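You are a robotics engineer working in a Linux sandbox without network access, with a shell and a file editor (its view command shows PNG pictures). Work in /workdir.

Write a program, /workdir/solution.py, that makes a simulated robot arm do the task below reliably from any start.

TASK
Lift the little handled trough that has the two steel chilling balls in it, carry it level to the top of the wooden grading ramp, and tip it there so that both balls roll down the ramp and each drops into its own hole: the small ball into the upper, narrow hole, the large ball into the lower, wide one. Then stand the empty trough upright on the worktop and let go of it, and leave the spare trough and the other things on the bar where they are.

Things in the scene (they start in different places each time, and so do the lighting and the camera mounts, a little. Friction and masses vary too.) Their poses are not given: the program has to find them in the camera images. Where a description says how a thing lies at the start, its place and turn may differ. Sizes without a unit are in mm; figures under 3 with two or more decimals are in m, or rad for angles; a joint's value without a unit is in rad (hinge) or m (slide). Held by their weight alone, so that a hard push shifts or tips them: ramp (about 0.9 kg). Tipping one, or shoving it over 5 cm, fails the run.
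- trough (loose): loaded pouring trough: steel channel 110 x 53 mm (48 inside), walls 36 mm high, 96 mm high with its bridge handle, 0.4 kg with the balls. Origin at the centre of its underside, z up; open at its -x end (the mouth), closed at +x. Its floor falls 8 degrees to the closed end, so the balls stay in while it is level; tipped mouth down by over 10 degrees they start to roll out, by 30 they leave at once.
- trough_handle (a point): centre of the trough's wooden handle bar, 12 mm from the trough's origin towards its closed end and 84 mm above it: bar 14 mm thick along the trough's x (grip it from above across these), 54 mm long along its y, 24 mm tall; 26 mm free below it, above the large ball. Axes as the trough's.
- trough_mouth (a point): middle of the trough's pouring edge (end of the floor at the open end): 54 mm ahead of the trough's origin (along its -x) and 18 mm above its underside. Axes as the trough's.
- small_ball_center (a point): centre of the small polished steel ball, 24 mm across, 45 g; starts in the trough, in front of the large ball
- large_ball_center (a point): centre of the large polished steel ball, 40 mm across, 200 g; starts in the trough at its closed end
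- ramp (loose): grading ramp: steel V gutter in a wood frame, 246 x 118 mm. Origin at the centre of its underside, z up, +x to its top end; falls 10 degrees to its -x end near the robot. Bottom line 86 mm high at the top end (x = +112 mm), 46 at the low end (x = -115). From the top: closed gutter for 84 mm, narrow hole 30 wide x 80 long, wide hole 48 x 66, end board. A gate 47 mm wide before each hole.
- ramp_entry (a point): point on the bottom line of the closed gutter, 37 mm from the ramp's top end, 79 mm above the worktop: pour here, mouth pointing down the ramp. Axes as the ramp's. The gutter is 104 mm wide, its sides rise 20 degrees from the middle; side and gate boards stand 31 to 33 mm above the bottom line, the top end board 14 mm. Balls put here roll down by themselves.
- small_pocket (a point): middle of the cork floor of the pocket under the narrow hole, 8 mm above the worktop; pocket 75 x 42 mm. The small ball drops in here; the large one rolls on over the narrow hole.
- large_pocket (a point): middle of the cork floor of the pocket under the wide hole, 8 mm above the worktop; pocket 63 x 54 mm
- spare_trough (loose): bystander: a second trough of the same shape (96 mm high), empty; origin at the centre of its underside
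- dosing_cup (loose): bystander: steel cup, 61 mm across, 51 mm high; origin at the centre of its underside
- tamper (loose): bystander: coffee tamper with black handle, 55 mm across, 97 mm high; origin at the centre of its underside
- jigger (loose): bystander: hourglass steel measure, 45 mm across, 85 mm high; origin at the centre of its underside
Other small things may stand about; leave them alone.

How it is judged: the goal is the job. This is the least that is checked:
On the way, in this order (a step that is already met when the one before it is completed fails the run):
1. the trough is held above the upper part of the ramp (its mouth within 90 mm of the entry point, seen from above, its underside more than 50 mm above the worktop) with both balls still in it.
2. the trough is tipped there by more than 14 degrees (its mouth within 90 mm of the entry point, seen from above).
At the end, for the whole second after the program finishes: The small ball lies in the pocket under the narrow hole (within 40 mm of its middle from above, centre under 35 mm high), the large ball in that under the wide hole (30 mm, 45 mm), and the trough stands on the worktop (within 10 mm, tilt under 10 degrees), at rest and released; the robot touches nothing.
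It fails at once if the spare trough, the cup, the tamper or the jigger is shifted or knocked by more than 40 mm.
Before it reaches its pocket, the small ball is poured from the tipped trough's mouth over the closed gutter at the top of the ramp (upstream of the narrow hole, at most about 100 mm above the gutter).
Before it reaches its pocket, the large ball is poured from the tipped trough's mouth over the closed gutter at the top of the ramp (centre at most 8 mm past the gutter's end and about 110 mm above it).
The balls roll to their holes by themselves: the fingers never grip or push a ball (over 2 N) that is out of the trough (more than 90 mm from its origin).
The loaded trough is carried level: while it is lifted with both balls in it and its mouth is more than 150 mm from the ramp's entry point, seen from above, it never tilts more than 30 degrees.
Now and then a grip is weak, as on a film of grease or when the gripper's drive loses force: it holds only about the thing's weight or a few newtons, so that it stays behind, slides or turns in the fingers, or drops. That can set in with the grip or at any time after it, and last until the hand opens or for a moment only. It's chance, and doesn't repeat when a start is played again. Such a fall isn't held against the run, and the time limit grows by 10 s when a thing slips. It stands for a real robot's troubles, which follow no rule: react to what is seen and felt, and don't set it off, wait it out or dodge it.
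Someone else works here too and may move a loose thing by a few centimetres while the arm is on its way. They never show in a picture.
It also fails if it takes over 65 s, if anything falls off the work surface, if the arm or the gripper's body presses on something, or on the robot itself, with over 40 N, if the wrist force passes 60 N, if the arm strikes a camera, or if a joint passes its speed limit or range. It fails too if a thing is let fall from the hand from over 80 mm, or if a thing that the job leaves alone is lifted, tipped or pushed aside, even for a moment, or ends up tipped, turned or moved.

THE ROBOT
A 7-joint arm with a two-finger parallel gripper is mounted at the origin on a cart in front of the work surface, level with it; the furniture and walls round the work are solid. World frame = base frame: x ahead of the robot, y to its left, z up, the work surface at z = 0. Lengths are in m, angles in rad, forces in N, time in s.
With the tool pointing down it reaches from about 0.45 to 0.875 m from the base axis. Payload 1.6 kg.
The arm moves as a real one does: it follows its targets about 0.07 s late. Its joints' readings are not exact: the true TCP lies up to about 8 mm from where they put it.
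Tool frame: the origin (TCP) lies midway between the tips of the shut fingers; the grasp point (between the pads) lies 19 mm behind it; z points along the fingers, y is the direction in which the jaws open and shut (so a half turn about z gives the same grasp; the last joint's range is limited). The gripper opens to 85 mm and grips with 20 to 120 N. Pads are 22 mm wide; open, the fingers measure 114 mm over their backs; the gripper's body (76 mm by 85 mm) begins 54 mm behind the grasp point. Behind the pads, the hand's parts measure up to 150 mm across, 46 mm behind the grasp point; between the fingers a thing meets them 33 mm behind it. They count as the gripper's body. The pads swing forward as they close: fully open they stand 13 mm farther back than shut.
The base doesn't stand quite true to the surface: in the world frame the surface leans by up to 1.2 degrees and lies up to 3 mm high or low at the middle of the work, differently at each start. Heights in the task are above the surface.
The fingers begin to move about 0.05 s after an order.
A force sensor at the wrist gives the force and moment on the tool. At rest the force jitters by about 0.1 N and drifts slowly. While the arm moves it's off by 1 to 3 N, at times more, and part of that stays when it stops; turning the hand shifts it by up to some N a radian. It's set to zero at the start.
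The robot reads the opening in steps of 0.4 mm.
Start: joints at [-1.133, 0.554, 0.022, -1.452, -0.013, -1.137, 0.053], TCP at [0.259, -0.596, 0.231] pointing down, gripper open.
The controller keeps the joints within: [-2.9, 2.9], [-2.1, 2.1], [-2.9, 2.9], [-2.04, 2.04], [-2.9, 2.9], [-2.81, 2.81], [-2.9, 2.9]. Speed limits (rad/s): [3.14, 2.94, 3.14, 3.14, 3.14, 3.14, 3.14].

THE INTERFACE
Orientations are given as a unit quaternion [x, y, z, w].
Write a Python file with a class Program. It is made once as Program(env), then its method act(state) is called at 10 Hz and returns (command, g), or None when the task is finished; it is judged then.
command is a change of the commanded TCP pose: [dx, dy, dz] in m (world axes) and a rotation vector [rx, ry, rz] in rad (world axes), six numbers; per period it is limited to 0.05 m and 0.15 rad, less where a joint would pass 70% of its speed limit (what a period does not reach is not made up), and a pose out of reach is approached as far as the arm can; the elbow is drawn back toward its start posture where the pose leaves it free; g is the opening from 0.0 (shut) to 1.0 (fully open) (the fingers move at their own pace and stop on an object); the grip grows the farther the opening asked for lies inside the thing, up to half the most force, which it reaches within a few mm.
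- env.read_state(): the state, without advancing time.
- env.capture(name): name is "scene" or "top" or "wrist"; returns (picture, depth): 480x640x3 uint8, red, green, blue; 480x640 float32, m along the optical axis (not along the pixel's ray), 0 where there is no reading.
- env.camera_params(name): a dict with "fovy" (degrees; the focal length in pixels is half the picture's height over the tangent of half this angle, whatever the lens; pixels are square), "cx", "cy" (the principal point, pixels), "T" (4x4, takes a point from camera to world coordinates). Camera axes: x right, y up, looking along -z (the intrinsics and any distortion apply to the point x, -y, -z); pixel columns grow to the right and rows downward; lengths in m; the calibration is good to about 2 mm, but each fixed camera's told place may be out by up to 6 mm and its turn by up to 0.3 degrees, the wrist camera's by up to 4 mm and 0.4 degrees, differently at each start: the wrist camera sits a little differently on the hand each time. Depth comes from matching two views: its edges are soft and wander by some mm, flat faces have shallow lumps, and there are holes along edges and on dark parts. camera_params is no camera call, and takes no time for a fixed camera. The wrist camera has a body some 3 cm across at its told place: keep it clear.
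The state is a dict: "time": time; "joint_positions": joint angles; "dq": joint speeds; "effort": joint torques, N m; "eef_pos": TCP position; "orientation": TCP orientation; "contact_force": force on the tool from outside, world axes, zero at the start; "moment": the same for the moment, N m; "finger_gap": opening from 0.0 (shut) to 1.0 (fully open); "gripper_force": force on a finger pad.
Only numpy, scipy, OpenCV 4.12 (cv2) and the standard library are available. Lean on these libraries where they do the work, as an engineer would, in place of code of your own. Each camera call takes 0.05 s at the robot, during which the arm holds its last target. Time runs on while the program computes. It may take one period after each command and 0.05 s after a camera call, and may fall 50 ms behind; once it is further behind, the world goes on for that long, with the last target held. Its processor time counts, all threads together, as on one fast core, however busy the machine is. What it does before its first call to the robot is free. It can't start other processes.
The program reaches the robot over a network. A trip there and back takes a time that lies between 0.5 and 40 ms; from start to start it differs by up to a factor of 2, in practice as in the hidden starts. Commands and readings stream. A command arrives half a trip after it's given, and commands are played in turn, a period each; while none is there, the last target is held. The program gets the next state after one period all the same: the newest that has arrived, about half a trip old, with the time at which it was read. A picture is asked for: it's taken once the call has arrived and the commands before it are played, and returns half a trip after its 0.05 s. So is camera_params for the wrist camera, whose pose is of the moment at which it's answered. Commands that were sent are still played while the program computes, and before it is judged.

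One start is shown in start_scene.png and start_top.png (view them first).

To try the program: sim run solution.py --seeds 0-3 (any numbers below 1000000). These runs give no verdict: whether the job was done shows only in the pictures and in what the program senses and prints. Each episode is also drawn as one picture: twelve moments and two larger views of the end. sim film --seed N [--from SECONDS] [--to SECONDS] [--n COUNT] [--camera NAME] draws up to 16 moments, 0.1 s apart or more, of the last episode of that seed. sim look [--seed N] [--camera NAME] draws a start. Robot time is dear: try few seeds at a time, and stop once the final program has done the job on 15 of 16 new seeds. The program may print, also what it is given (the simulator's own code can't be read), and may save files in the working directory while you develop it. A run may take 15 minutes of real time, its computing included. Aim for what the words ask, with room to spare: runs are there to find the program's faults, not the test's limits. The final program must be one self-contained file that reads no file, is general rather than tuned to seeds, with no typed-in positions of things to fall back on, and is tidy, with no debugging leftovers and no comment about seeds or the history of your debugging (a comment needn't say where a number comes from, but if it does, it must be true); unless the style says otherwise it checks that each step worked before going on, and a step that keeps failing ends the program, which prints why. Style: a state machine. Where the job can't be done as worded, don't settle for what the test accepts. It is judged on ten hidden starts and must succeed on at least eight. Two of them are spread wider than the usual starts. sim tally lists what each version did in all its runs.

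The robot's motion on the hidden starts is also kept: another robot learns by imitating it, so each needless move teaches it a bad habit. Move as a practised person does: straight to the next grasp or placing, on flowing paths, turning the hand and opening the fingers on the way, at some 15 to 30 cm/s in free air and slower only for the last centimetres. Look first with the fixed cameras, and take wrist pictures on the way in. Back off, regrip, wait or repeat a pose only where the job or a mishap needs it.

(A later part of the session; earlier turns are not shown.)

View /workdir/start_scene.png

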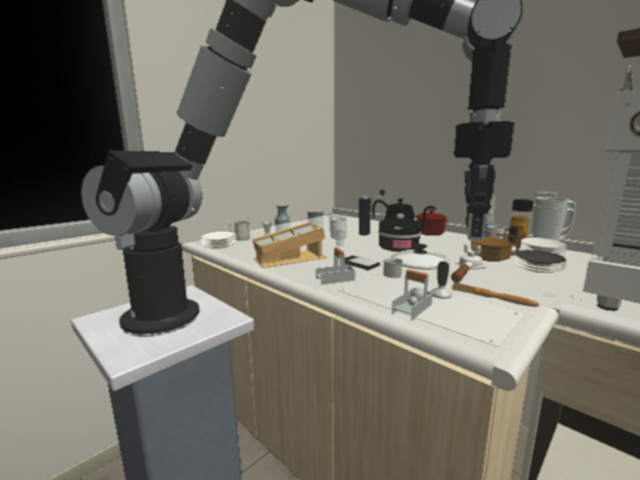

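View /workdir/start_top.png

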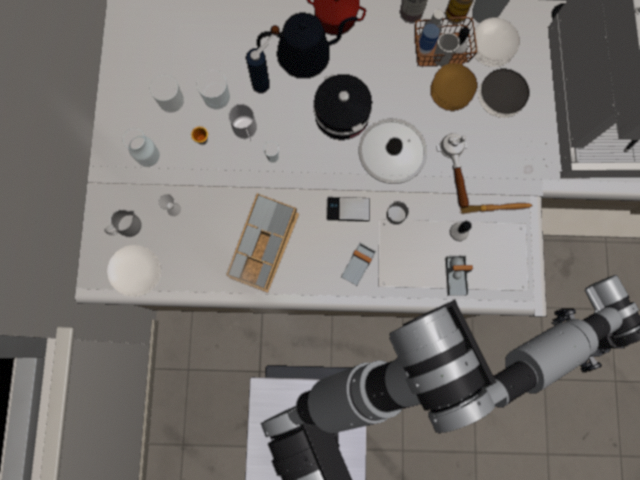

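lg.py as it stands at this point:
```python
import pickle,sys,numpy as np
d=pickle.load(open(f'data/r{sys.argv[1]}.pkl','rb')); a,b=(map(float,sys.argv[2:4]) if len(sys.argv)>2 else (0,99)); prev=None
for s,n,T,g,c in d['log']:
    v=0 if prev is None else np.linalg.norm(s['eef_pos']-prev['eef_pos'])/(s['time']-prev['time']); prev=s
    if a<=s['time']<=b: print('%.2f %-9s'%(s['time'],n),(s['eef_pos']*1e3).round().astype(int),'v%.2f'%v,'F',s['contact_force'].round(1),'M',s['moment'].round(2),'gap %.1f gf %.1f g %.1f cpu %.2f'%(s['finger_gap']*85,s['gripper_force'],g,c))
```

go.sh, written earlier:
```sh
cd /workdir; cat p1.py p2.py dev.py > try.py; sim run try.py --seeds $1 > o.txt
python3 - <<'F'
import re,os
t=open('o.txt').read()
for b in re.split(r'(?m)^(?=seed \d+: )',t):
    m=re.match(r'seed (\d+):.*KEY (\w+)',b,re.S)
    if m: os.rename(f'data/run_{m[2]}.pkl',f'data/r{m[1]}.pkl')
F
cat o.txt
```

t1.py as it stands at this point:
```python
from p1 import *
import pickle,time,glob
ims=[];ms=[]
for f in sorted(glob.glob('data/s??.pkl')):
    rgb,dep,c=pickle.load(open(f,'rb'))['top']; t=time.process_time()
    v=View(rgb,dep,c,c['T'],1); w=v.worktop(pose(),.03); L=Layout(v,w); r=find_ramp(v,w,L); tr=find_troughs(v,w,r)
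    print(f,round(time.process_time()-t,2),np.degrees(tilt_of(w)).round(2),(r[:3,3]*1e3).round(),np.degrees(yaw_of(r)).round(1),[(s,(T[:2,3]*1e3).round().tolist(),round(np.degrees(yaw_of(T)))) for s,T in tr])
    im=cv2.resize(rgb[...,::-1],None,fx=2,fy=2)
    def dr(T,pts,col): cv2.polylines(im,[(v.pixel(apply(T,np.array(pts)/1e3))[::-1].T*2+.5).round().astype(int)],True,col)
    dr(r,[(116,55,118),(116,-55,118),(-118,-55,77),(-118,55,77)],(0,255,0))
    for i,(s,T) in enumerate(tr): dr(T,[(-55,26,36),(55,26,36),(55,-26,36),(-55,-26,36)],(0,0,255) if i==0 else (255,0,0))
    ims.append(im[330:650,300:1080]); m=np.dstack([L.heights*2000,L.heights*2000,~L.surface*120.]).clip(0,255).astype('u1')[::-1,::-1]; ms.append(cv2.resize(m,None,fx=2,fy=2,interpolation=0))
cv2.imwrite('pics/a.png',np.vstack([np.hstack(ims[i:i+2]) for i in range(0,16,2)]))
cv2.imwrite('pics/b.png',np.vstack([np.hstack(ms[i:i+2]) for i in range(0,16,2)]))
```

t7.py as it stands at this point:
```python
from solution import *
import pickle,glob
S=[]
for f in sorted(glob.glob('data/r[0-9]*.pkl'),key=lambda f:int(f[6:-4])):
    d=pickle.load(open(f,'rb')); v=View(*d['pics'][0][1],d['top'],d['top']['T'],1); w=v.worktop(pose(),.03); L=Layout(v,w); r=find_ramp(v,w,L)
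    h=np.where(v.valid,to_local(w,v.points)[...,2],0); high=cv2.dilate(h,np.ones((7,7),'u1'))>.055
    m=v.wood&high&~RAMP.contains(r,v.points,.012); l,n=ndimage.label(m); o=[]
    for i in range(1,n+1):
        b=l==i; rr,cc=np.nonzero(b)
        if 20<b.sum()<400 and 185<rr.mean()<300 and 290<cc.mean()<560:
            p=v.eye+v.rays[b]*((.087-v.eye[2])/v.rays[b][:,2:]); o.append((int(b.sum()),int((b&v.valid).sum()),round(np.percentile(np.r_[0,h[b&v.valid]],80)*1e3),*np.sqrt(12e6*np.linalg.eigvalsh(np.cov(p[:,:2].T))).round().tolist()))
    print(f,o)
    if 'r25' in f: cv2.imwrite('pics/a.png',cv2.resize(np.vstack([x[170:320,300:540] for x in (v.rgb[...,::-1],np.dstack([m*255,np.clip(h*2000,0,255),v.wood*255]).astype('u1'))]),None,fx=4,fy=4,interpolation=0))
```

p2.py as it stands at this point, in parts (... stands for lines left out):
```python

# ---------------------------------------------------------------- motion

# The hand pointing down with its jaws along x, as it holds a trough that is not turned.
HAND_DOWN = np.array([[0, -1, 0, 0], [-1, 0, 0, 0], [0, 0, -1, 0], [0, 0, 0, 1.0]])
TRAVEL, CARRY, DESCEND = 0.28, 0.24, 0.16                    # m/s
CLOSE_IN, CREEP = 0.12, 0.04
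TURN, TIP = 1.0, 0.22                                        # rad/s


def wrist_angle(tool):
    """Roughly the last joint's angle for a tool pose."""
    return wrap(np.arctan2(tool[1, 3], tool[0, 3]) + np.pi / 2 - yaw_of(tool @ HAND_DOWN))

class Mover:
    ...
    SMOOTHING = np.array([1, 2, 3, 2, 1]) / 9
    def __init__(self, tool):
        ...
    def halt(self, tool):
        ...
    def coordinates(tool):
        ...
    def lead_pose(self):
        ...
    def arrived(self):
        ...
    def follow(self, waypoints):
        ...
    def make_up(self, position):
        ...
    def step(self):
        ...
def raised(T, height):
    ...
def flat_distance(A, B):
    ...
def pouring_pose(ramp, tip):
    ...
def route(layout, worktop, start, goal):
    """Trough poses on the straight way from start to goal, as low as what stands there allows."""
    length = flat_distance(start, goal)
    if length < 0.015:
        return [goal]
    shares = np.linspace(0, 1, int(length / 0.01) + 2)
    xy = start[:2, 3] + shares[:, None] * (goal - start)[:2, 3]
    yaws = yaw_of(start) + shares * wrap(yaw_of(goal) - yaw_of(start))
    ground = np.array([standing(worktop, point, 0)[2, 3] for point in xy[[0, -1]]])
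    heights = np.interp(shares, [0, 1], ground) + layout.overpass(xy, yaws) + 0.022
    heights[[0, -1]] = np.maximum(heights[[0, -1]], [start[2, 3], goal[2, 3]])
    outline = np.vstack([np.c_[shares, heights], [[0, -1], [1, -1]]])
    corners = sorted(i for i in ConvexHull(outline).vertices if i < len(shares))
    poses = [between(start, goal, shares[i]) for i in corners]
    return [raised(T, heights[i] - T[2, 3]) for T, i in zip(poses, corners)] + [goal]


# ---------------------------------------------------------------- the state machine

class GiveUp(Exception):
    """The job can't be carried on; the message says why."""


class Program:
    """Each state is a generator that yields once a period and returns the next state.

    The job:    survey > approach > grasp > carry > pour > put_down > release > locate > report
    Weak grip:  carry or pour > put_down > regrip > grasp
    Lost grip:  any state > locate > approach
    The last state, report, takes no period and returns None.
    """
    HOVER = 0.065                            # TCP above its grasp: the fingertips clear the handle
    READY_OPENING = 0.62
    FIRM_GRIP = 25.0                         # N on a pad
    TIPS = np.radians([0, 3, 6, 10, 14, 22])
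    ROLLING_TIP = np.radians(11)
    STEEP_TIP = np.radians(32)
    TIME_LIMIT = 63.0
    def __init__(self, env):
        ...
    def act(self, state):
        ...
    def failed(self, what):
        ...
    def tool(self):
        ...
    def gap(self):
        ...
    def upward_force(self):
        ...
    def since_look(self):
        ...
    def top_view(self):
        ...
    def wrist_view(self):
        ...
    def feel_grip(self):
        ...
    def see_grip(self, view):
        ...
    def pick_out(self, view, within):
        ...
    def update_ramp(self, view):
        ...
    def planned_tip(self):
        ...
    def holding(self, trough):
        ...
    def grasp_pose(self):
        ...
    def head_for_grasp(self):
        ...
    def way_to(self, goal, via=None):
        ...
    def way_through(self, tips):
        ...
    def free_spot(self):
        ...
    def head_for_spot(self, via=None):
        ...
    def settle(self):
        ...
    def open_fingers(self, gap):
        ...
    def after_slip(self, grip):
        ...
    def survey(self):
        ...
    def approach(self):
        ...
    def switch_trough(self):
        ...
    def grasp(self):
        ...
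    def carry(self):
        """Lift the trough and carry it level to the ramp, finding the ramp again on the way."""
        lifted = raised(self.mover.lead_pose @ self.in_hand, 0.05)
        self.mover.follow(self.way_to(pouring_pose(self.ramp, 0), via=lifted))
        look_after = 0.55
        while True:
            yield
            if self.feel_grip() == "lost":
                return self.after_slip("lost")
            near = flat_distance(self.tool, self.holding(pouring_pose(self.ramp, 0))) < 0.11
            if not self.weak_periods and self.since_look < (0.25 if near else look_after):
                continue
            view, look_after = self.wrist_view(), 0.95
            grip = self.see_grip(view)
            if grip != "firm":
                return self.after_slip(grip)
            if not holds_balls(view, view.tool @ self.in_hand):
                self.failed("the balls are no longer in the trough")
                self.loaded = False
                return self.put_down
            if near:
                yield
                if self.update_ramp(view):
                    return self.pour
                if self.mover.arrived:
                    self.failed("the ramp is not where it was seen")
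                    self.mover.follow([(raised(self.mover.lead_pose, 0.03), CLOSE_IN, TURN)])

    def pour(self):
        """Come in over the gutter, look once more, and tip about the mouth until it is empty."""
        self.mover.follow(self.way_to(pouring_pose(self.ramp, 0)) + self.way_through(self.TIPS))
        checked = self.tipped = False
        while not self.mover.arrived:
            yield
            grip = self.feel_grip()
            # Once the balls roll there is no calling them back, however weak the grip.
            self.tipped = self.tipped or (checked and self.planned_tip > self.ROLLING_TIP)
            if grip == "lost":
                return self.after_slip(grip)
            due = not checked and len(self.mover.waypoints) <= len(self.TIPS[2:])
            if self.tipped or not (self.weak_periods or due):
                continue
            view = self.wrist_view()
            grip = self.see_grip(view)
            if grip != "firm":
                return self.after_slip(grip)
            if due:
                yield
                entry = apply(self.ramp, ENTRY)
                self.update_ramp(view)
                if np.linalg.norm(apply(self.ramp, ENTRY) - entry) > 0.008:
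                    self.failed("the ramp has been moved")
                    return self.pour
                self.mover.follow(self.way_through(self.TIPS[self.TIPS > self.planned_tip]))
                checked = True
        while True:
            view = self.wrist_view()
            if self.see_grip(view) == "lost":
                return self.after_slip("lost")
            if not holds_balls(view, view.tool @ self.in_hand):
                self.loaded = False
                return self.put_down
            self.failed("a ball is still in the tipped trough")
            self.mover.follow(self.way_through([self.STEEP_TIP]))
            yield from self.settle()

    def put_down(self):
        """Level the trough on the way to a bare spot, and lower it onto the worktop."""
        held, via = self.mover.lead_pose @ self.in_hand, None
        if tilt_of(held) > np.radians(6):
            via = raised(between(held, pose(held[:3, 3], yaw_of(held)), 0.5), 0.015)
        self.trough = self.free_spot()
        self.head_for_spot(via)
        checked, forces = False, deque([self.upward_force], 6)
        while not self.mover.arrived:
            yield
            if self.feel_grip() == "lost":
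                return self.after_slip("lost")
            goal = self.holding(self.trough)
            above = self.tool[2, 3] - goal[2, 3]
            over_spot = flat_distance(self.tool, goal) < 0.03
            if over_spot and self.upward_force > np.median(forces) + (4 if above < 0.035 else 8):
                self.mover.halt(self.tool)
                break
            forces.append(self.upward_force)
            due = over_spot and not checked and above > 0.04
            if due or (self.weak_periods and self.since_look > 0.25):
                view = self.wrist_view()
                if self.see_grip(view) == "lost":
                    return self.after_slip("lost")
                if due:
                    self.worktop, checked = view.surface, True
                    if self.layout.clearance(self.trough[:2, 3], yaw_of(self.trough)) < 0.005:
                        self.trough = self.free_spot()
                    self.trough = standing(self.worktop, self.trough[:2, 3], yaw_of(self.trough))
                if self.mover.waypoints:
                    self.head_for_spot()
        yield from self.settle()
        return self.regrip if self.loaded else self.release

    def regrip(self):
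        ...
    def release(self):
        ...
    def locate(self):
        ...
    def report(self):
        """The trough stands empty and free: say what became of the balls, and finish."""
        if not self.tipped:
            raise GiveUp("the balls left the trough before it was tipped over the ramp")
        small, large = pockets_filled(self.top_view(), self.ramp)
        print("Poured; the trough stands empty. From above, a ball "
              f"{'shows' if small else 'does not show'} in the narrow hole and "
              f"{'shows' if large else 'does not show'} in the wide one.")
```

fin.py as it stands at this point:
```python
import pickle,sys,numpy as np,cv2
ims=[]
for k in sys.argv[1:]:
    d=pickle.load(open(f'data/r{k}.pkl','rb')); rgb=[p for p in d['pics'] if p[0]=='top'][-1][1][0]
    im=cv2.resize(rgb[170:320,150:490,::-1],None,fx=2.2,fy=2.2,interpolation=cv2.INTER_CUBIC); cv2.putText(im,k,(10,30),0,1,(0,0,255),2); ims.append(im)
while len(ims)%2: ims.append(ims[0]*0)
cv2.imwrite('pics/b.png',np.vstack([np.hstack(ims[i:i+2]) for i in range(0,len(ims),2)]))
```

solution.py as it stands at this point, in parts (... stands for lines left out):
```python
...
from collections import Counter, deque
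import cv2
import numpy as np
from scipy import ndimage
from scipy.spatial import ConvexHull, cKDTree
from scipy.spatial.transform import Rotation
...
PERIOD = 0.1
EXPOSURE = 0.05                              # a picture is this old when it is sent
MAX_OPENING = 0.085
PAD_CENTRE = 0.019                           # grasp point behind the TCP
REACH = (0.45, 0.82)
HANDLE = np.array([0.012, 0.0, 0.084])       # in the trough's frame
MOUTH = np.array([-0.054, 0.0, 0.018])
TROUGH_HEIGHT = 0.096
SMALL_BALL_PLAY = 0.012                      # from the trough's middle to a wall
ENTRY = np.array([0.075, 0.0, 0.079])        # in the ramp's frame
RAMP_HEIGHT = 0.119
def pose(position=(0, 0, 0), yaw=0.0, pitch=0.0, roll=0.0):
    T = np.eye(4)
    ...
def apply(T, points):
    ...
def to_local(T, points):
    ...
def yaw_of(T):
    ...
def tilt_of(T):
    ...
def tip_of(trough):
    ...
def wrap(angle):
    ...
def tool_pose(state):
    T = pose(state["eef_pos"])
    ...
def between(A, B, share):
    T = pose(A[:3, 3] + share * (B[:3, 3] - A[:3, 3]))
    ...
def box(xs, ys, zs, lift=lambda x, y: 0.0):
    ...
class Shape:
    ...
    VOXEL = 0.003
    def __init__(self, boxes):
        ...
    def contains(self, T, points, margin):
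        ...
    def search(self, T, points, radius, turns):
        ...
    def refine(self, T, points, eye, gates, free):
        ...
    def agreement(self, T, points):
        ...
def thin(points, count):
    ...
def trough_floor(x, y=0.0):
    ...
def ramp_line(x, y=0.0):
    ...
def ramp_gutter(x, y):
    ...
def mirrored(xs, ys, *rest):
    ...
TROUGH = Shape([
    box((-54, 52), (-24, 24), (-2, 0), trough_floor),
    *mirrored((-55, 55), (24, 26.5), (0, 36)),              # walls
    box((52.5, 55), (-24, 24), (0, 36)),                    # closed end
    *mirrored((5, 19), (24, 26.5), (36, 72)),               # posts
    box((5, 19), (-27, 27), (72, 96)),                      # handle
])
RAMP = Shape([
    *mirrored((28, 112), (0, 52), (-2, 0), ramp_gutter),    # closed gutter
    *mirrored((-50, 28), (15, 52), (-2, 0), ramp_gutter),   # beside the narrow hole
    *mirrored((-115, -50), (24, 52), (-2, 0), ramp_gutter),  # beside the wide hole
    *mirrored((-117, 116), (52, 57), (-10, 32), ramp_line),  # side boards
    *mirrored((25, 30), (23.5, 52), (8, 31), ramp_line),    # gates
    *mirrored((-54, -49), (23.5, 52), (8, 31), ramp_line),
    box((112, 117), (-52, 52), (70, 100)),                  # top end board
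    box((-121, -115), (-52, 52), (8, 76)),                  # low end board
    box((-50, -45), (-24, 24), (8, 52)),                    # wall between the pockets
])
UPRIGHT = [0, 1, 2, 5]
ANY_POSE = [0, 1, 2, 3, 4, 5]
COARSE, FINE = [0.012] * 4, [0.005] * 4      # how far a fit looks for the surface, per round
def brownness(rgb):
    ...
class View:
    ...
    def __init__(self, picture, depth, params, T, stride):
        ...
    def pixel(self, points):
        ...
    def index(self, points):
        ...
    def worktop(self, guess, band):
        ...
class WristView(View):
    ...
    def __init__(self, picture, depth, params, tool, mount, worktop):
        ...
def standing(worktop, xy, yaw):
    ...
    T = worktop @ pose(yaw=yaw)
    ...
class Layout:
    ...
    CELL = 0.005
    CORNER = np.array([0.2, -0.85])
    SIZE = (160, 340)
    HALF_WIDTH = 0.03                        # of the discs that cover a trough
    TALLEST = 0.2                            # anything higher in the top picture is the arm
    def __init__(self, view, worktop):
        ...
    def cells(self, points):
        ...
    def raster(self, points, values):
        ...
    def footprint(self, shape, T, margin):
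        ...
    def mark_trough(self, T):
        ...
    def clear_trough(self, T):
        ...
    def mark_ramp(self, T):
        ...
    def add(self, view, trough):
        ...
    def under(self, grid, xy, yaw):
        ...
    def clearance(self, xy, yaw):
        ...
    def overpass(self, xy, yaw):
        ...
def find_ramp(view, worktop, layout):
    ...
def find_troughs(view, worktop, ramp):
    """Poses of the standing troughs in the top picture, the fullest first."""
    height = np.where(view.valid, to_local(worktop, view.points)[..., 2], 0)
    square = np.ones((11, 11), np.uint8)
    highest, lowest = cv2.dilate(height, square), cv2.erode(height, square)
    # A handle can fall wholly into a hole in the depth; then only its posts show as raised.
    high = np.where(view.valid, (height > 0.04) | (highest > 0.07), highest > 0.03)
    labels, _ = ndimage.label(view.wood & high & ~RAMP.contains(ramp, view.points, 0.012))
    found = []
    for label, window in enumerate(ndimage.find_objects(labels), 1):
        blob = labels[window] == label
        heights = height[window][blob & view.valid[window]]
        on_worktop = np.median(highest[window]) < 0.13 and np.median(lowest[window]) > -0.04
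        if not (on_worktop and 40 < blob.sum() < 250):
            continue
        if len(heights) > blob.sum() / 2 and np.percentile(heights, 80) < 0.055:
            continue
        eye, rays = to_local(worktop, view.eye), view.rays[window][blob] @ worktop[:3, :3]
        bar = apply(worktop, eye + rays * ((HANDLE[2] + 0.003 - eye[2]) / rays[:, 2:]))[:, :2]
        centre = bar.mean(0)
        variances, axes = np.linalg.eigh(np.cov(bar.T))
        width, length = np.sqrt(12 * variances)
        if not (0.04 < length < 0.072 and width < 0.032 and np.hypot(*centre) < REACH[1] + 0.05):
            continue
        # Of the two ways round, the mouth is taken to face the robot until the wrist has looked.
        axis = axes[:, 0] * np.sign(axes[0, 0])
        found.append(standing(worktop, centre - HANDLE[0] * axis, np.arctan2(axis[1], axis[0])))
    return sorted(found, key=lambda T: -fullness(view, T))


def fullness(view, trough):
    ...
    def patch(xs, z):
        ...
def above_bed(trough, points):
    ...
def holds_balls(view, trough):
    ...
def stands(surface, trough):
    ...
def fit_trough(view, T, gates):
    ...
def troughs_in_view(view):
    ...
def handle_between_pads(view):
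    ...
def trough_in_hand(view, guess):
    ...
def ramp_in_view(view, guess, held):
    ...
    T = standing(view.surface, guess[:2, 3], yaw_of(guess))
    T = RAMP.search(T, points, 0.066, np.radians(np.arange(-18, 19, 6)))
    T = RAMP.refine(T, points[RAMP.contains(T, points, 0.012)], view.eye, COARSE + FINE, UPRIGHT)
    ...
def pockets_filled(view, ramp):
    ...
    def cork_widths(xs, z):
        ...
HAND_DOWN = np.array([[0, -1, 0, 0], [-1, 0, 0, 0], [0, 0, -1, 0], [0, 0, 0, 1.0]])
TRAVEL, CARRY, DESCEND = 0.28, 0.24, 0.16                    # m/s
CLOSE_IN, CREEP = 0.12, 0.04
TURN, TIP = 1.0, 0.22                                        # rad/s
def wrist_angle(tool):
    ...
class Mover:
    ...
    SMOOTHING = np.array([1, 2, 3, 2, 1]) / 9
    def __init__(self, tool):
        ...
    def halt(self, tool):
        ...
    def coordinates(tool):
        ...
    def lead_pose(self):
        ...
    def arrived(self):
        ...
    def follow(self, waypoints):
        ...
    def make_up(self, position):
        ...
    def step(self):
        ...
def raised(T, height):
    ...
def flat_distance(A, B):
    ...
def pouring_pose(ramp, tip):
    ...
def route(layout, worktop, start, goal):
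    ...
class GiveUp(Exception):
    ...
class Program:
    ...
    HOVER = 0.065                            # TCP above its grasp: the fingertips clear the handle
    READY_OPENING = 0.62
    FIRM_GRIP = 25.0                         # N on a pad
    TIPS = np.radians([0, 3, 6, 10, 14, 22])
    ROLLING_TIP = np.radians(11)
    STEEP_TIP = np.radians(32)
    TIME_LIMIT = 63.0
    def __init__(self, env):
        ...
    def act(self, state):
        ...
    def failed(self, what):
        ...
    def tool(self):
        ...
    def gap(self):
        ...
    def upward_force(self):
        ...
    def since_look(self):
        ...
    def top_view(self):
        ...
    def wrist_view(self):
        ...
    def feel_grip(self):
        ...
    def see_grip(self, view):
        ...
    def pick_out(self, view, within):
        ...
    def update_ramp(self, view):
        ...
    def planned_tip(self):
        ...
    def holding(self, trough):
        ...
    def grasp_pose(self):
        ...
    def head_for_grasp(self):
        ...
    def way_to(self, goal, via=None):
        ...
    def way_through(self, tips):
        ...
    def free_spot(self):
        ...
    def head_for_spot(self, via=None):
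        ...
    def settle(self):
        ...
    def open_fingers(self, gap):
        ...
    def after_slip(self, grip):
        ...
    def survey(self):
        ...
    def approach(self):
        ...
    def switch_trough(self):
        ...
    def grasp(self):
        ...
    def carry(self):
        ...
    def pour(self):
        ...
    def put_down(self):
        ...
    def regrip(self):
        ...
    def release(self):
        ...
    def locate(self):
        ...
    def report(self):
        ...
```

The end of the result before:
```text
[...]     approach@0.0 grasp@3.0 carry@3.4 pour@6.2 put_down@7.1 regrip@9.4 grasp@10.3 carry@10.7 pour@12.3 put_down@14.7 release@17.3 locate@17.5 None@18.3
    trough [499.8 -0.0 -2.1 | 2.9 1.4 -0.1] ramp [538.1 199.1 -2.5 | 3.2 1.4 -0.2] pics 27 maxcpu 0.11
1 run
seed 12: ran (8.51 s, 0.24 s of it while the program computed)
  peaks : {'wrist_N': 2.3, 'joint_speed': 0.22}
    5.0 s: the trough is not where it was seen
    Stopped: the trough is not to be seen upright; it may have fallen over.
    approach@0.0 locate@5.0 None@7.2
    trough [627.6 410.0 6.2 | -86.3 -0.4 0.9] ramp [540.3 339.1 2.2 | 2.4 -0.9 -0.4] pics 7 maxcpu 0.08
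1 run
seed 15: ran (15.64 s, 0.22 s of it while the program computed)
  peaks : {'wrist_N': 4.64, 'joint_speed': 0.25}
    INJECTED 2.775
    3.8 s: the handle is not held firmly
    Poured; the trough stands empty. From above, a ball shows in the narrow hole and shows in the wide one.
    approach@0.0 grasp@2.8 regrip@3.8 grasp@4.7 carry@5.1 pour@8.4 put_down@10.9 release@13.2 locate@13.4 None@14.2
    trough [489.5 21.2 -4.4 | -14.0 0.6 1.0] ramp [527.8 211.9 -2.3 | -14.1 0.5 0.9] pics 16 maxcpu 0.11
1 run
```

```bash
cd /workdir; python3 - <<'E'
def cut(s,a,b,new):
    i=s.index(a); j=s.index(b,i) if b else len(s); return s[:i]+new+s[j:]
def rep(s,a,b):
    assert a in s,a; return s.replace(a,b)
s=open('p1.py').read()
s=rep(s,'''    labels, _ = ndimage.label(view.wood & high & ~RAMP.contains(ramp, view.points, 0.012))
''','''    up = worktop[:3, 2]
    drop = HANDLE[2] + 0.003 - to_local(worktop, view.eye)[2]
    at_handle_height = view.eye + view.rays * (drop / (view.rays @ up))[..., None]
    labels, _ = ndimage.label(view.wood & high & ~RAMP.contains(ramp, at_handle_height, 0.03))
''')
s=cut(s,"        eye, rays = to_local(worktop, view.eye), view.rays[window]","        centre = bar.mean","        bar = at_handle_height[window][blob][:, :2]\n")
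open('p1.py','w').write(s)
E
cat p1.py p2.py > solution.py; cat > t8.py <<'E'
from solution import *
import pickle,glob
for f in sorted(glob.glob('data/s??.pkl'))+sorted(glob.glob('data/r[0-9]*.pkl')):
    d=pickle.load(open(f,'rb')); rgb,dep,c=d['top'] if 'pics' not in d else (*d['pics'][0][1],d['top'])
    v=View(rgb,dep,c,c['T'],1); w=v.worktop(pose(),.03); r=find_ramp(v,w,Layout(v,w)); a=find_troughs(v,w,r)
    d2=dep.copy(); d2[ndimage.binary_dilation(v.wood&(np.linalg.norm(v.points[...,:2]-a[0][:2,3],axis=-1)<.07))]=0
    b=find_troughs(View(rgb,d2,c,c['T'],1),w,r); e=round(flat_distance(a[0],b[0])*1e3)
    if len(a)!=2 or len(b)!=2 or e>4 or fullness(v,a[0])-fullness(v,a[1])<.04: print(f,len(b),e,[(T[:2,3].round(3).tolist(),round(fullness(v,T),3)) for T in a])
print('done')
E
OPENBLAS_NUM_THREADS=1 python3 t8.py
```

```text
done
```

```bash
cd /workdir; awk 'length>100' solution.py; bash go.sh 12 "('pour',1.5,0.163,99)"| grep -v drawn; sim run solution.py --seeds 1000-1007 | grep -v -e printed: -e drawn | sed "s/(forces smoothed.*limit)//"
```

```text
seed 12: ran (14.53 s, 0.4 s of it while the program computed)
  peaks : {'wrist_N': 10.74, 'joint_speed': 0.28}
    INJECTED 8.65
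    Poured; the trough stands empty. From above, a ball does not show in the narrow hole and shows in the wide one.
    approach@0.0 grasp@3.5 carry@3.9 pour@7.1 put_down@9.6 release@12.1 locate@12.3 None@13.1
    trough [591.0 138.5 -2.1 | 1.6 -0.2 -0.7] ramp [538.9 327.2 -4.9 | 2.0 -0.2 -0.8] pics 20 maxcpu 0.12
1 run
seed 1000: ran (14.02 s, 0.3 s of it while the program computed)
  peaks : {'wrist_N': 7.35, 'joint_speed': 0.26}; upsets: ['ramp was moved 30 mm at 6.1 s']
    Poured; the trough stands empty. From above, a ball shows in the narrow hole and shows in the wide one.
seed 1001: ran (13.72 s, 0.29 s of it while the program computed)
  peaks : {'wrist_N': 5.1, 'joint_speed': 0.31}
    Poured; the trough stands empty. From above, a ball shows in the narrow hole and shows in the wide one.
seed 1002: ran (14.29 s, 0.17 s of it while the program computed)
  peaks : {'wrist_N': 5.64, 'joint_speed': 0.33}
    Poured; the trough stands empty. From above, a ball shows in the narrow hole and shows in the wide one.
seed 1003: ran (14.11 s, 0.13 s of it while the program computed)
  peaks : {'wrist_N': 8.51, 'joint_speed': 0.29}; upsets: ['ramp was moved 34 mm at 6.0 s']
    Poured; the trough stands empty. From above, a ball shows in the narrow hole and shows in the wide one.
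seed 1004: ran (12.75 s, 0.23 s of it while the program computed)
  peaks : {'wrist_N': 7.69, 'joint_speed': 0.28}; upsets: ['ramp was moved 32 mm at 6.6 s']
    Poured; the trough stands empty. From above, a ball does not show in the narrow hole and shows in the wide one.
seed 1005: ran (13.87 s, 0.33 s of it while the program computed)
  peaks : {'wrist_N': 6.58, 'joint_speed': 0.27}
    Poured; the trough stands empty. From above, a ball shows in the narrow hole and shows in the wide one.
seed 1006: ran (14.19 s, 0.17 s of it while the program computed)
  peaks : {'wrist_N': 5.49, 'joint_speed': 0.36}
    Poured; the trough stands empty. From above, a ball shows in the narrow hole and shows in the wide one.
seed 1007: ran (13.41 s, 0.17 s of it while the program computed)
  peaks : {'wrist_N': 7.1, 'joint_speed': 0.33}; upsets: ['ramp was moved 19 mm at 5.5 s']
    Poured; the trough stands empty. From above, a ball shows in the narrow hole and shows in the wide one.
8 run
```

```bash
cd /workdir; sim film --seed 1004 --from 5.4 --to 7.9 --n 16 --camera wrist; python3 - <<'E'
import cv2,numpy as np,glob,os
ims=[cv2.resize(cv2.imread(max(glob.glob(f'pics/film_*_{k}.png'),key=os.path.getmtime))[850:985,730:930],None,fx=4,fy=4,interpolation=cv2.INTER_CUBIC) for k in (1004,12)]
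cv2.imwrite('pics/b.png',np.hstack(ims))
E
cp $(ls -t pics/part_* | head -1) pics/a.png; python3 lg.py 12 8.4 9.8
```

View /workdir/pics/a.png

View /workdir/pics/b.png

```text
picture: /workdir/pics/part_6_1004.png
8.45 pour      [694 325 186] v0.01 F [-0.   0.8 -4.6] M [0.04 0.33 0.01] gap 13.0 gf 58.6 g 0.0 cpu 0.00
8.55 pour      [692 325 186] v0.01 F [-0.3  1.  -4.7] M [0.02 0.38 0.01] gap 13.0 gf 58.6 g 0.0 cpu 0.00
8.65 pour      [691 325 186] v0.01 F [-0.1  0.6 -4.7] M [0.02 0.39 0.01] gap 13.0 gf 58.6 g 0.0 cpu 0.00
8.75 pour      [689 325 187] v0.01 F [ 0.2  1.2 -4.8] M [0.02 0.41 0.01] gap 13.8 gf 5.0 g 0.0 cpu 0.00
8.85 pour      [688 325 188] v0.02 F [-0.4  0.6 -4.8] M [ 0.03  0.38 -0.  ] gap 13.8 gf 3.6 g 0.0 cpu 0.00
8.95 pour      [687 325 189] v0.02 F [-0.1  0.3 -4.8] M [0.01 0.41 0.02] gap 13.8 gf 3.3 g 0.0 cpu 0.00
9.05 pour      [685 325 190] v0.02 F [ 0.2  1.  -4.2] M [0.01 0.39 0.01] gap 13.8 gf 3.2 g 0.0 cpu 0.00
9.15 pour      [684 325 191] v0.02 F [ 0.3  0.4 -4.4] M [0.03 0.39 0.01] gap 13.8 gf 3.4 g 0.0 cpu 0.00
9.25 pour      [683 325 193] v0.02 F [ 0.1  0.2 -2.1] M [ 0.02  0.4  -0.01] gap 13.8 gf 3.6 g 0.0 cpu 0.00
9.35 pour      [682 325 193] v0.01 F [-0.2  0.6 -2.1] M [0.01 0.39 0.  ] gap 13.8 gf 3.6 g 0.0 cpu 0.00
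9.45 pour      [681 325 193] v0.01 F [-0.2  0.3 -2.3] M [0.03 0.41 0.  ] gap 13.8 gf 3.6 g 0.0 cpu 0.00
9.55 put_down  [681 325 193] v0.00 F [-0.   0.2 -2.3] M [ 0.03  0.4  -0.  ] gap 13.8 gf 3.6 g 0.0 cpu 0.04
9.70 put_down  [681 324 194] v0.01 F [-0.1  0.  -2.6] M [-0.02  0.41 -0.01] gap 13.8 gf 3.6 g 0.0 cpu 0.00
9.80 put_down  [682 324 196] v0.02 F [-0.6  0.6 -2.5] M [-0.    0.4   0.01] gap 13.8 gf 3.6 g 0.0 cpu 0.00
```

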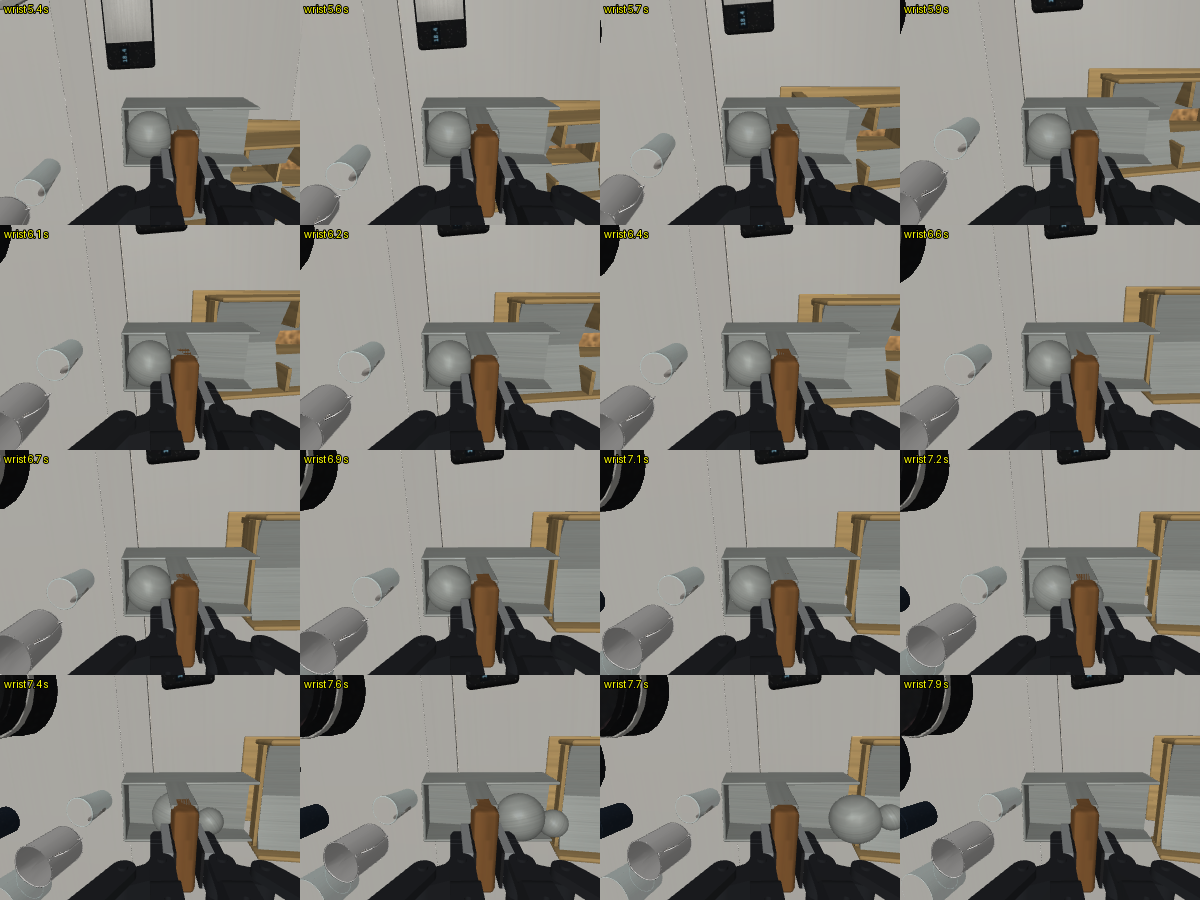

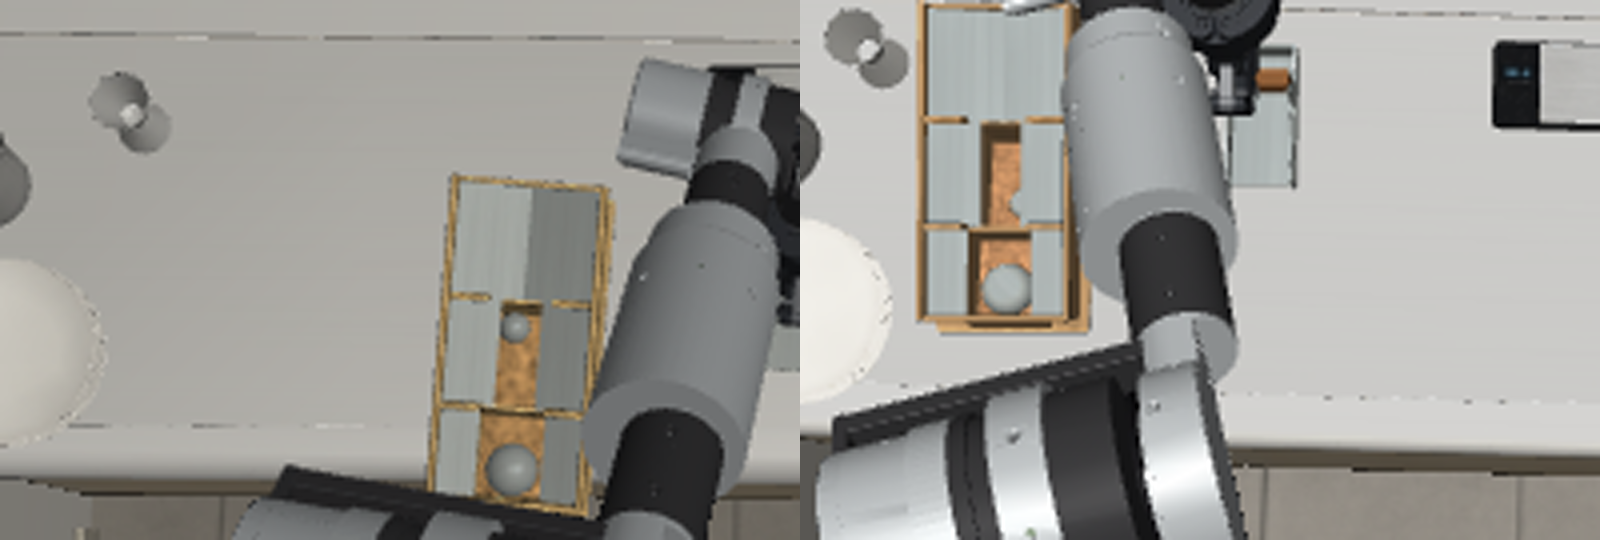

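```bash
cd /workdir; cat > t9.py <<'E'
from solution import *
import pickle,glob,time
o=[]
for f in sorted(glob.glob('data/r[0-9]*.pkl'),key=lambda f:int(f[6:-4])):
    d=pickle.load(open(f,'rb'))
    for n,im,t,x in d['pics']:
        if not x or x[1] is None: continue
        tool,ih,w,ramp,_=x; tip=np.degrees(tip_of(tool@ih))
        if tip>3 and np.linalg.norm(apply(tool@ih,MOUTH)-apply(ramp,ENTRY))<.08:
            v=WristView(*im,d['wrist'],tool,d['mount'],w); t0=time.thread_time(); r=[ramp_in_view(v,ramp@pose(s),tool@ih) for s in ((0,0,0),(.03,.015,0))]
            print(f[6:-4],'tip %.0f'%tip,[None if T is None else to_local(ramp,apply(T,ENTRY)).__sub__(ENTRY).__mul__(1e3).round(1).tolist() for T in r],'%.3f'%((time.thread_time()-t0)/2))
E
OPENBLAS_NUM_THREADS=1 python3 t9.py
```

```text
0 tip 27 [[-1.5, -0.9, -1.3], [-1.3, -0.9, -1.2]] 0.047
1 tip 22 [[-0.3, -1.6, 0.3], [-0.5, -1.6, 0.3]] 0.045
2 tip 22 [[-0.8, 0.5, -1.1], [-1.0, 0.5, -1.2]] 0.046
3 tip 22 [[-2.5, 0.1, -0.9], [-2.5, 0.1, -0.9]] 0.043
4 tip 22 [[2.1, -1.4, -0.1], [2.1, -1.4, -0.1]] 0.044
5 tip 27 [[1.0, -0.9, 1.1], [0.5, -0.9, 1.0]] 0.050
6 tip 27 [[-1.3, -1.2, -1.4], [-1.3, -1.2, -1.4]] 0.044
7 tip 22 [[0.5, -1.5, -0.1], [-1.8, -1.4, -0.5]] 0.043
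8 tip 3 [[-0.5, -0.5, -0.1], [-0.5, -0.5, -0.1]] 0.044
8 tip 4 [[-0.4, -0.6, -0.0], [-0.4, -0.6, -0.0]] 0.045
8 tip 5 [[-0.1, -1.1, 0.5], [-0.1, -1.1, 0.5]] 0.043
8 tip 22 [[-1.1, -0.7, -0.4], [-1.1, -0.7, -0.4]] 0.042
9 tip 22 [[-1.4, 0.9, -1.4], [-1.4, 0.9, -1.4]] 0.044
10 tip 22 [[-0.7, -0.9, 0.5], [-0.7, -0.9, 0.5]] 0.043
11 tip 22 [[2.3, -1.1, -0.8], [2.2, -1.1, -0.8]] 0.044
12 tip 22 [None, None] 0.044
12 tip 18 [[-2.2, -0.6, -0.9], [-1.3, -0.6, -0.8]] 0.044
13 tip 25 [[-1.0, 0.0, -1.7], [-1.3, 0.0, -1.7]] 0.045
14 tip 25 [[-1.5, -0.1, -1.3], [-1.4, -0.1, -1.3]] 0.044
15 tip 22 [[-1.1, -1.4, 0.8], [-1.1, -1.5, 0.8]] 0.044
16 tip 25 [[-2.5, -2.0, -0.3], [-2.5, -2.0, -0.3]] 0.043
17 tip 22 [[-3.2, -0.8, -0.8], [-3.2, -0.8, -0.8]] 0.043
18 tip 25 [[-2.9, -1.4, -1.4], [-2.9, -1.4, -1.4]] 0.042
19 tip 25 [[-2.2, -0.7, 0.1], [-0.7, -0.8, 0.4]] 0.042
20 tip 22 [[-3.0, -1.1, -1.2], [-2.9, -1.1, -1.2]] 0.040
21 tip 22 [[0.2, 0.1, -0.7], [-0.6, 0.1, -0.8]] 0.044
22 tip 22 [[-1.6, 0.0, -1.1], [-1.6, -0.0, -1.1]] 0.040
23 tip 22 [[-2.8, -0.8, -1.3], [-0.4, -0.8, -0.9]] 0.038
24 tip 22 [[0.0, -0.5, 0.8], [0.0, -0.5, 0.8]] 0.041
25 tip 22 [[-2.9, -0.4, -0.0], [-2.9, -0.4, -0.0]] 0.041
26 tip 22 [[-2.9, 0.3, -0.9], [-2.9, 0.3, -0.9]] 0.042
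27 tip 22 [[-0.3, 1.4, -1.5], [-0.3, 1.4, -1.5]] 0.042
```

```bash
cd /workdir; python3 - <<'E'
def cut(s,a,b,new):
    i=s.index(a); j=s.index(b,i) if b else len(s); return s[:i]+new+s[j:]
def rep(s,a,b):
    assert a in s,a; return s.replace(a,b)
s=open('p2.py').read()
s=cut(s,'    def pour(self)','    def put_down','''    def aim(self):
        """Come in over the gutter and begin to tip, watching the ramp and the grip."""
        self.mover.follow(self.way_to(pouring_pose(self.ramp, 0)) + self.way_through(self.TIPS))
        self.tipped, aimed_at = False, None
        while aimed_at is None or self.planned_tip < self.ROLLING_TIP:
            yield
            if self.feel_grip() == "lost":
                return self.after_slip("lost")
            tipping = len(self.mover.waypoints) <= len(self.TIPS[2:])
            if not (self.weak_periods or (tipping and self.since_look > 0.15)):
                continue
            view = self.wrist_view()
            grip = self.see_grip(view)
            if grip != "firm":
                if tipping:
                    self.mover.halt(self.mover.sent)
                return self.after_slip(grip)
            if not tipping:
                continue
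            yield
            entry = apply(self.ramp, ENTRY) if aimed_at is None else aimed_at
            self.update_ramp(view)
            if np.linalg.norm(apply(self.ramp, ENTRY) - entry) > 0.007:
                self.failed("the ramp has been moved")
                self.mover.halt(self.mover.sent)
                return self.aim
            if aimed_at is None:
                aimed_at = apply(self.ramp, ENTRY)
                self.mover.follow(self.way_through(self.TIPS[self.TIPS > self.planned_tip]))
        return self.pour

    def pour(self):
        """The balls are rolling and can't be called back: tip on until the trough is empty."""
        self.tipped = True
        while True:
            while not self.mover.arrived:
                yield
                if self.feel_grip() == "lost":
                    return self.after_slip("lost")
            view = self.wrist_view()
            if self.see_grip(view) == "lost":
                return self.after_slip("lost")
            if not holds_balls(view, view.tool @ self.in_hand):
                self.loaded = False
                return self.put_down
            self.failed("a ball is still in the tipped trough")
            self.mover.follow(self.way_through([self.STEEP_TIP]))
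            yield

''')
s=rep(s,'''                if self.update_ramp(view):
                    return self.pour''','''                if self.update_ramp(view):
                    return self.aim''')
s=rep(s,"ROLLING_TIP = np.radians(11)","ROLLING_TIP = np.radians(12)             # planned; the arm is some 4 degrees behind")
s=rep(s,"TURN, TIP = 1.0, 0.22 ","TURN, TIP = 1.0, 0.24 ")
s=rep(s,"survey > approach > grasp > carry > pour > put_down > release > locate > report","survey > approach > grasp > carry > aim > pour > put_down > release > locate\n                > report")
s=rep(s,"carry or pour > put_down","carry or aim > put_down")
s=rep(s,'''        print("Poured; the trough stands empty. From above, a ball "
              f"{'shows' if small else 'does not show'} in the narrow hole and "
              f"{'shows' if large else 'does not show'} in the wide one.")''','''        seen = {True: "a ball shows", False: "no ball can be made out"}
        print(f"Poured; the trough stands empty. From above, {seen[bool(small)]} in the narrow "
              f"hole and {seen[bool(large)]} in the wide one.")''')
open('p2.py','w').write(s)
E
bash go.sh 1004 | grep -v drawn; bash go.sh 23 | grep -v drawn; bash go.sh 1001 | grep -v drawn; python3 - <<'E'
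from solution import *
import pickle
for k in (1004,23,1001):
    d=pickle.load(open(f'data/r{k}.pkl','rb')); ih=[p[3] for p in d['pics'] if p[3]][-2][1]
    print(k,' '.join('%.2f:%.1f%s'%(s['time'],np.degrees(tip_of(tool_pose(s)@ih)),'*' if s['gripper_force']>59.7 else '') for s,n,*_ in d['log'] if n in('aim','pour'))); print([round(p[2],2) for p in d['pics']])
E
```

```text
seed 1004: ran (14.45 s, 0.37 s of it while the program computed)
  peaks : {'wrist_N': 7.77, 'joint_speed': 0.28}; upsets: ['ramp was moved 32 mm at 6.6 s']
    7.0 s: the ramp has been moved
    Poured; the trough stands empty. From above, a ball shows in the narrow hole and a ball shows in the wide one.
    approach@0.0 grasp@3.5 carry@3.9 aim@5.6 pour@8.6 put_down@9.7 release@12.0 locate@12.2 None@13.0
    trough [471.1 -109.8 -3.4 | -4.1 0.4 0.8] ramp [428.0 99.0 -0.7 | -3.1 0.4 0.6] pics 19 maxcpu 0.11
1 run
seed 23: ran (13.97 s, 0.23 s of it while the program computed)
  peaks : {'wrist_N': 6.79, 'joint_speed': 0.29}; upsets: ['ramp was moved 27 mm at 6.1 s']
    Poured; the trough stands empty. From above, a ball shows in the narrow hole and a ball shows in the wide one.
    approach@0.0 grasp@3.2 carry@3.6 aim@6.3 pour@7.7 put_down@8.8 release@11.5 locate@11.7 None@12.5
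    trough [580.6 19.7 1.3 | -8.2 0.4 -0.5] ramp [534.3 212.7 -0.7 | -8.3 0.3 -0.7] pics 16 maxcpu 0.10
1 run
seed 1001: ran (13.72 s, 0.33 s of it while the program computed)
  peaks : {'wrist_N': 5.11, 'joint_speed': 0.31}
    Poured; the trough stands empty. From above, a ball shows in the narrow hole and a ball shows in the wide one.
    approach@0.0 grasp@3.2 carry@3.6 aim@6.0 pour@7.5 put_down@8.6 release@11.3 locate@11.5 None@12.3
    trough [480.5 -60.6 -4.6 | 14.8 1.4 1.1] ramp [524.2 130.0 -4.2 | 14.9 1.5 0.7] pics 17 maxcpu 0.09
1 run
1004 5.57:-0.6 5.67:-0.4 5.77:-0.3 5.87:-0.2 5.97:0.1 6.07:1.0 6.22:1.9 6.32:2.9 6.47:4.2 6.57:5.4 6.72:6.7 6.82:8.0 6.97:9.5 7.07:10.0 7.17:9.6 7.27:8.2 7.37:6.0 7.47:3.7 7.57:2.3 7.67:1.8 7.82:2.5 7.92:3.5 8.07:4.8 8.18:6.0 8.32:7.3 8.43:8.6 8.57:10.1 8.68:11.3 8.78:12.7 8.88:14.1 8.97:15.5 9.07:16.9 9.18:18.2 9.28:19.6 9.38:20.7 9.47:21.4* 9.57:21.8*
[0.05, 2.08, 2.39, 2.71, 3.96, 4.61, 5.47, 6.12, 6.37, 6.62, 6.87, 7.72, 7.97, 8.22, 8.47, 9.72, 11.07, 13.03, 13.08]
23 6.29:-0.5 6.39:-0.3 6.49:-0.2 6.59:-0.0 6.69:0.4 6.79:0.9 6.94:2.0 7.04:3.0 7.19:4.2 7.29:5.4 7.45:6.8 7.55:8.0 7.70:9.5 7.80:10.8 7.90:12.2 8.00:13.6 8.10:14.9 8.20:16.3 8.30:17.7 8.40:19.0 8.50:20.2* 8.60:21.1* 8.70:21.5*
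[0.06, 1.88, 2.23, 2.58, 3.63, 4.28, 5.33, 6.19, 6.84, 7.09, 7.35, 7.6, 8.85, 10.11, 12.56, 12.61]
1001 6.05:-0.3 6.15:-0.0 6.25:0.1 6.35:0.3 6.45:0.5 6.55:1.3 6.70:2.0 6.80:3.0 6.96:4.2 7.06:5.3 7.21:6.7 7.31:7.9 7.46:9.4 7.56:10.6 7.66:12.0 7.76:13.4 7.86:14.8 7.96:16.1 8.06:17.5 8.16:18.9 8.26:20.2* 8.36:21.3* 8.46:22.0*
[0.05, 1.76, 2.08, 2.39, 2.74, 3.7, 4.35, 5.4, 5.95, 6.6, 6.86, 7.11, 7.36, 8.61, 10.27, 12.32, 12.37]
```

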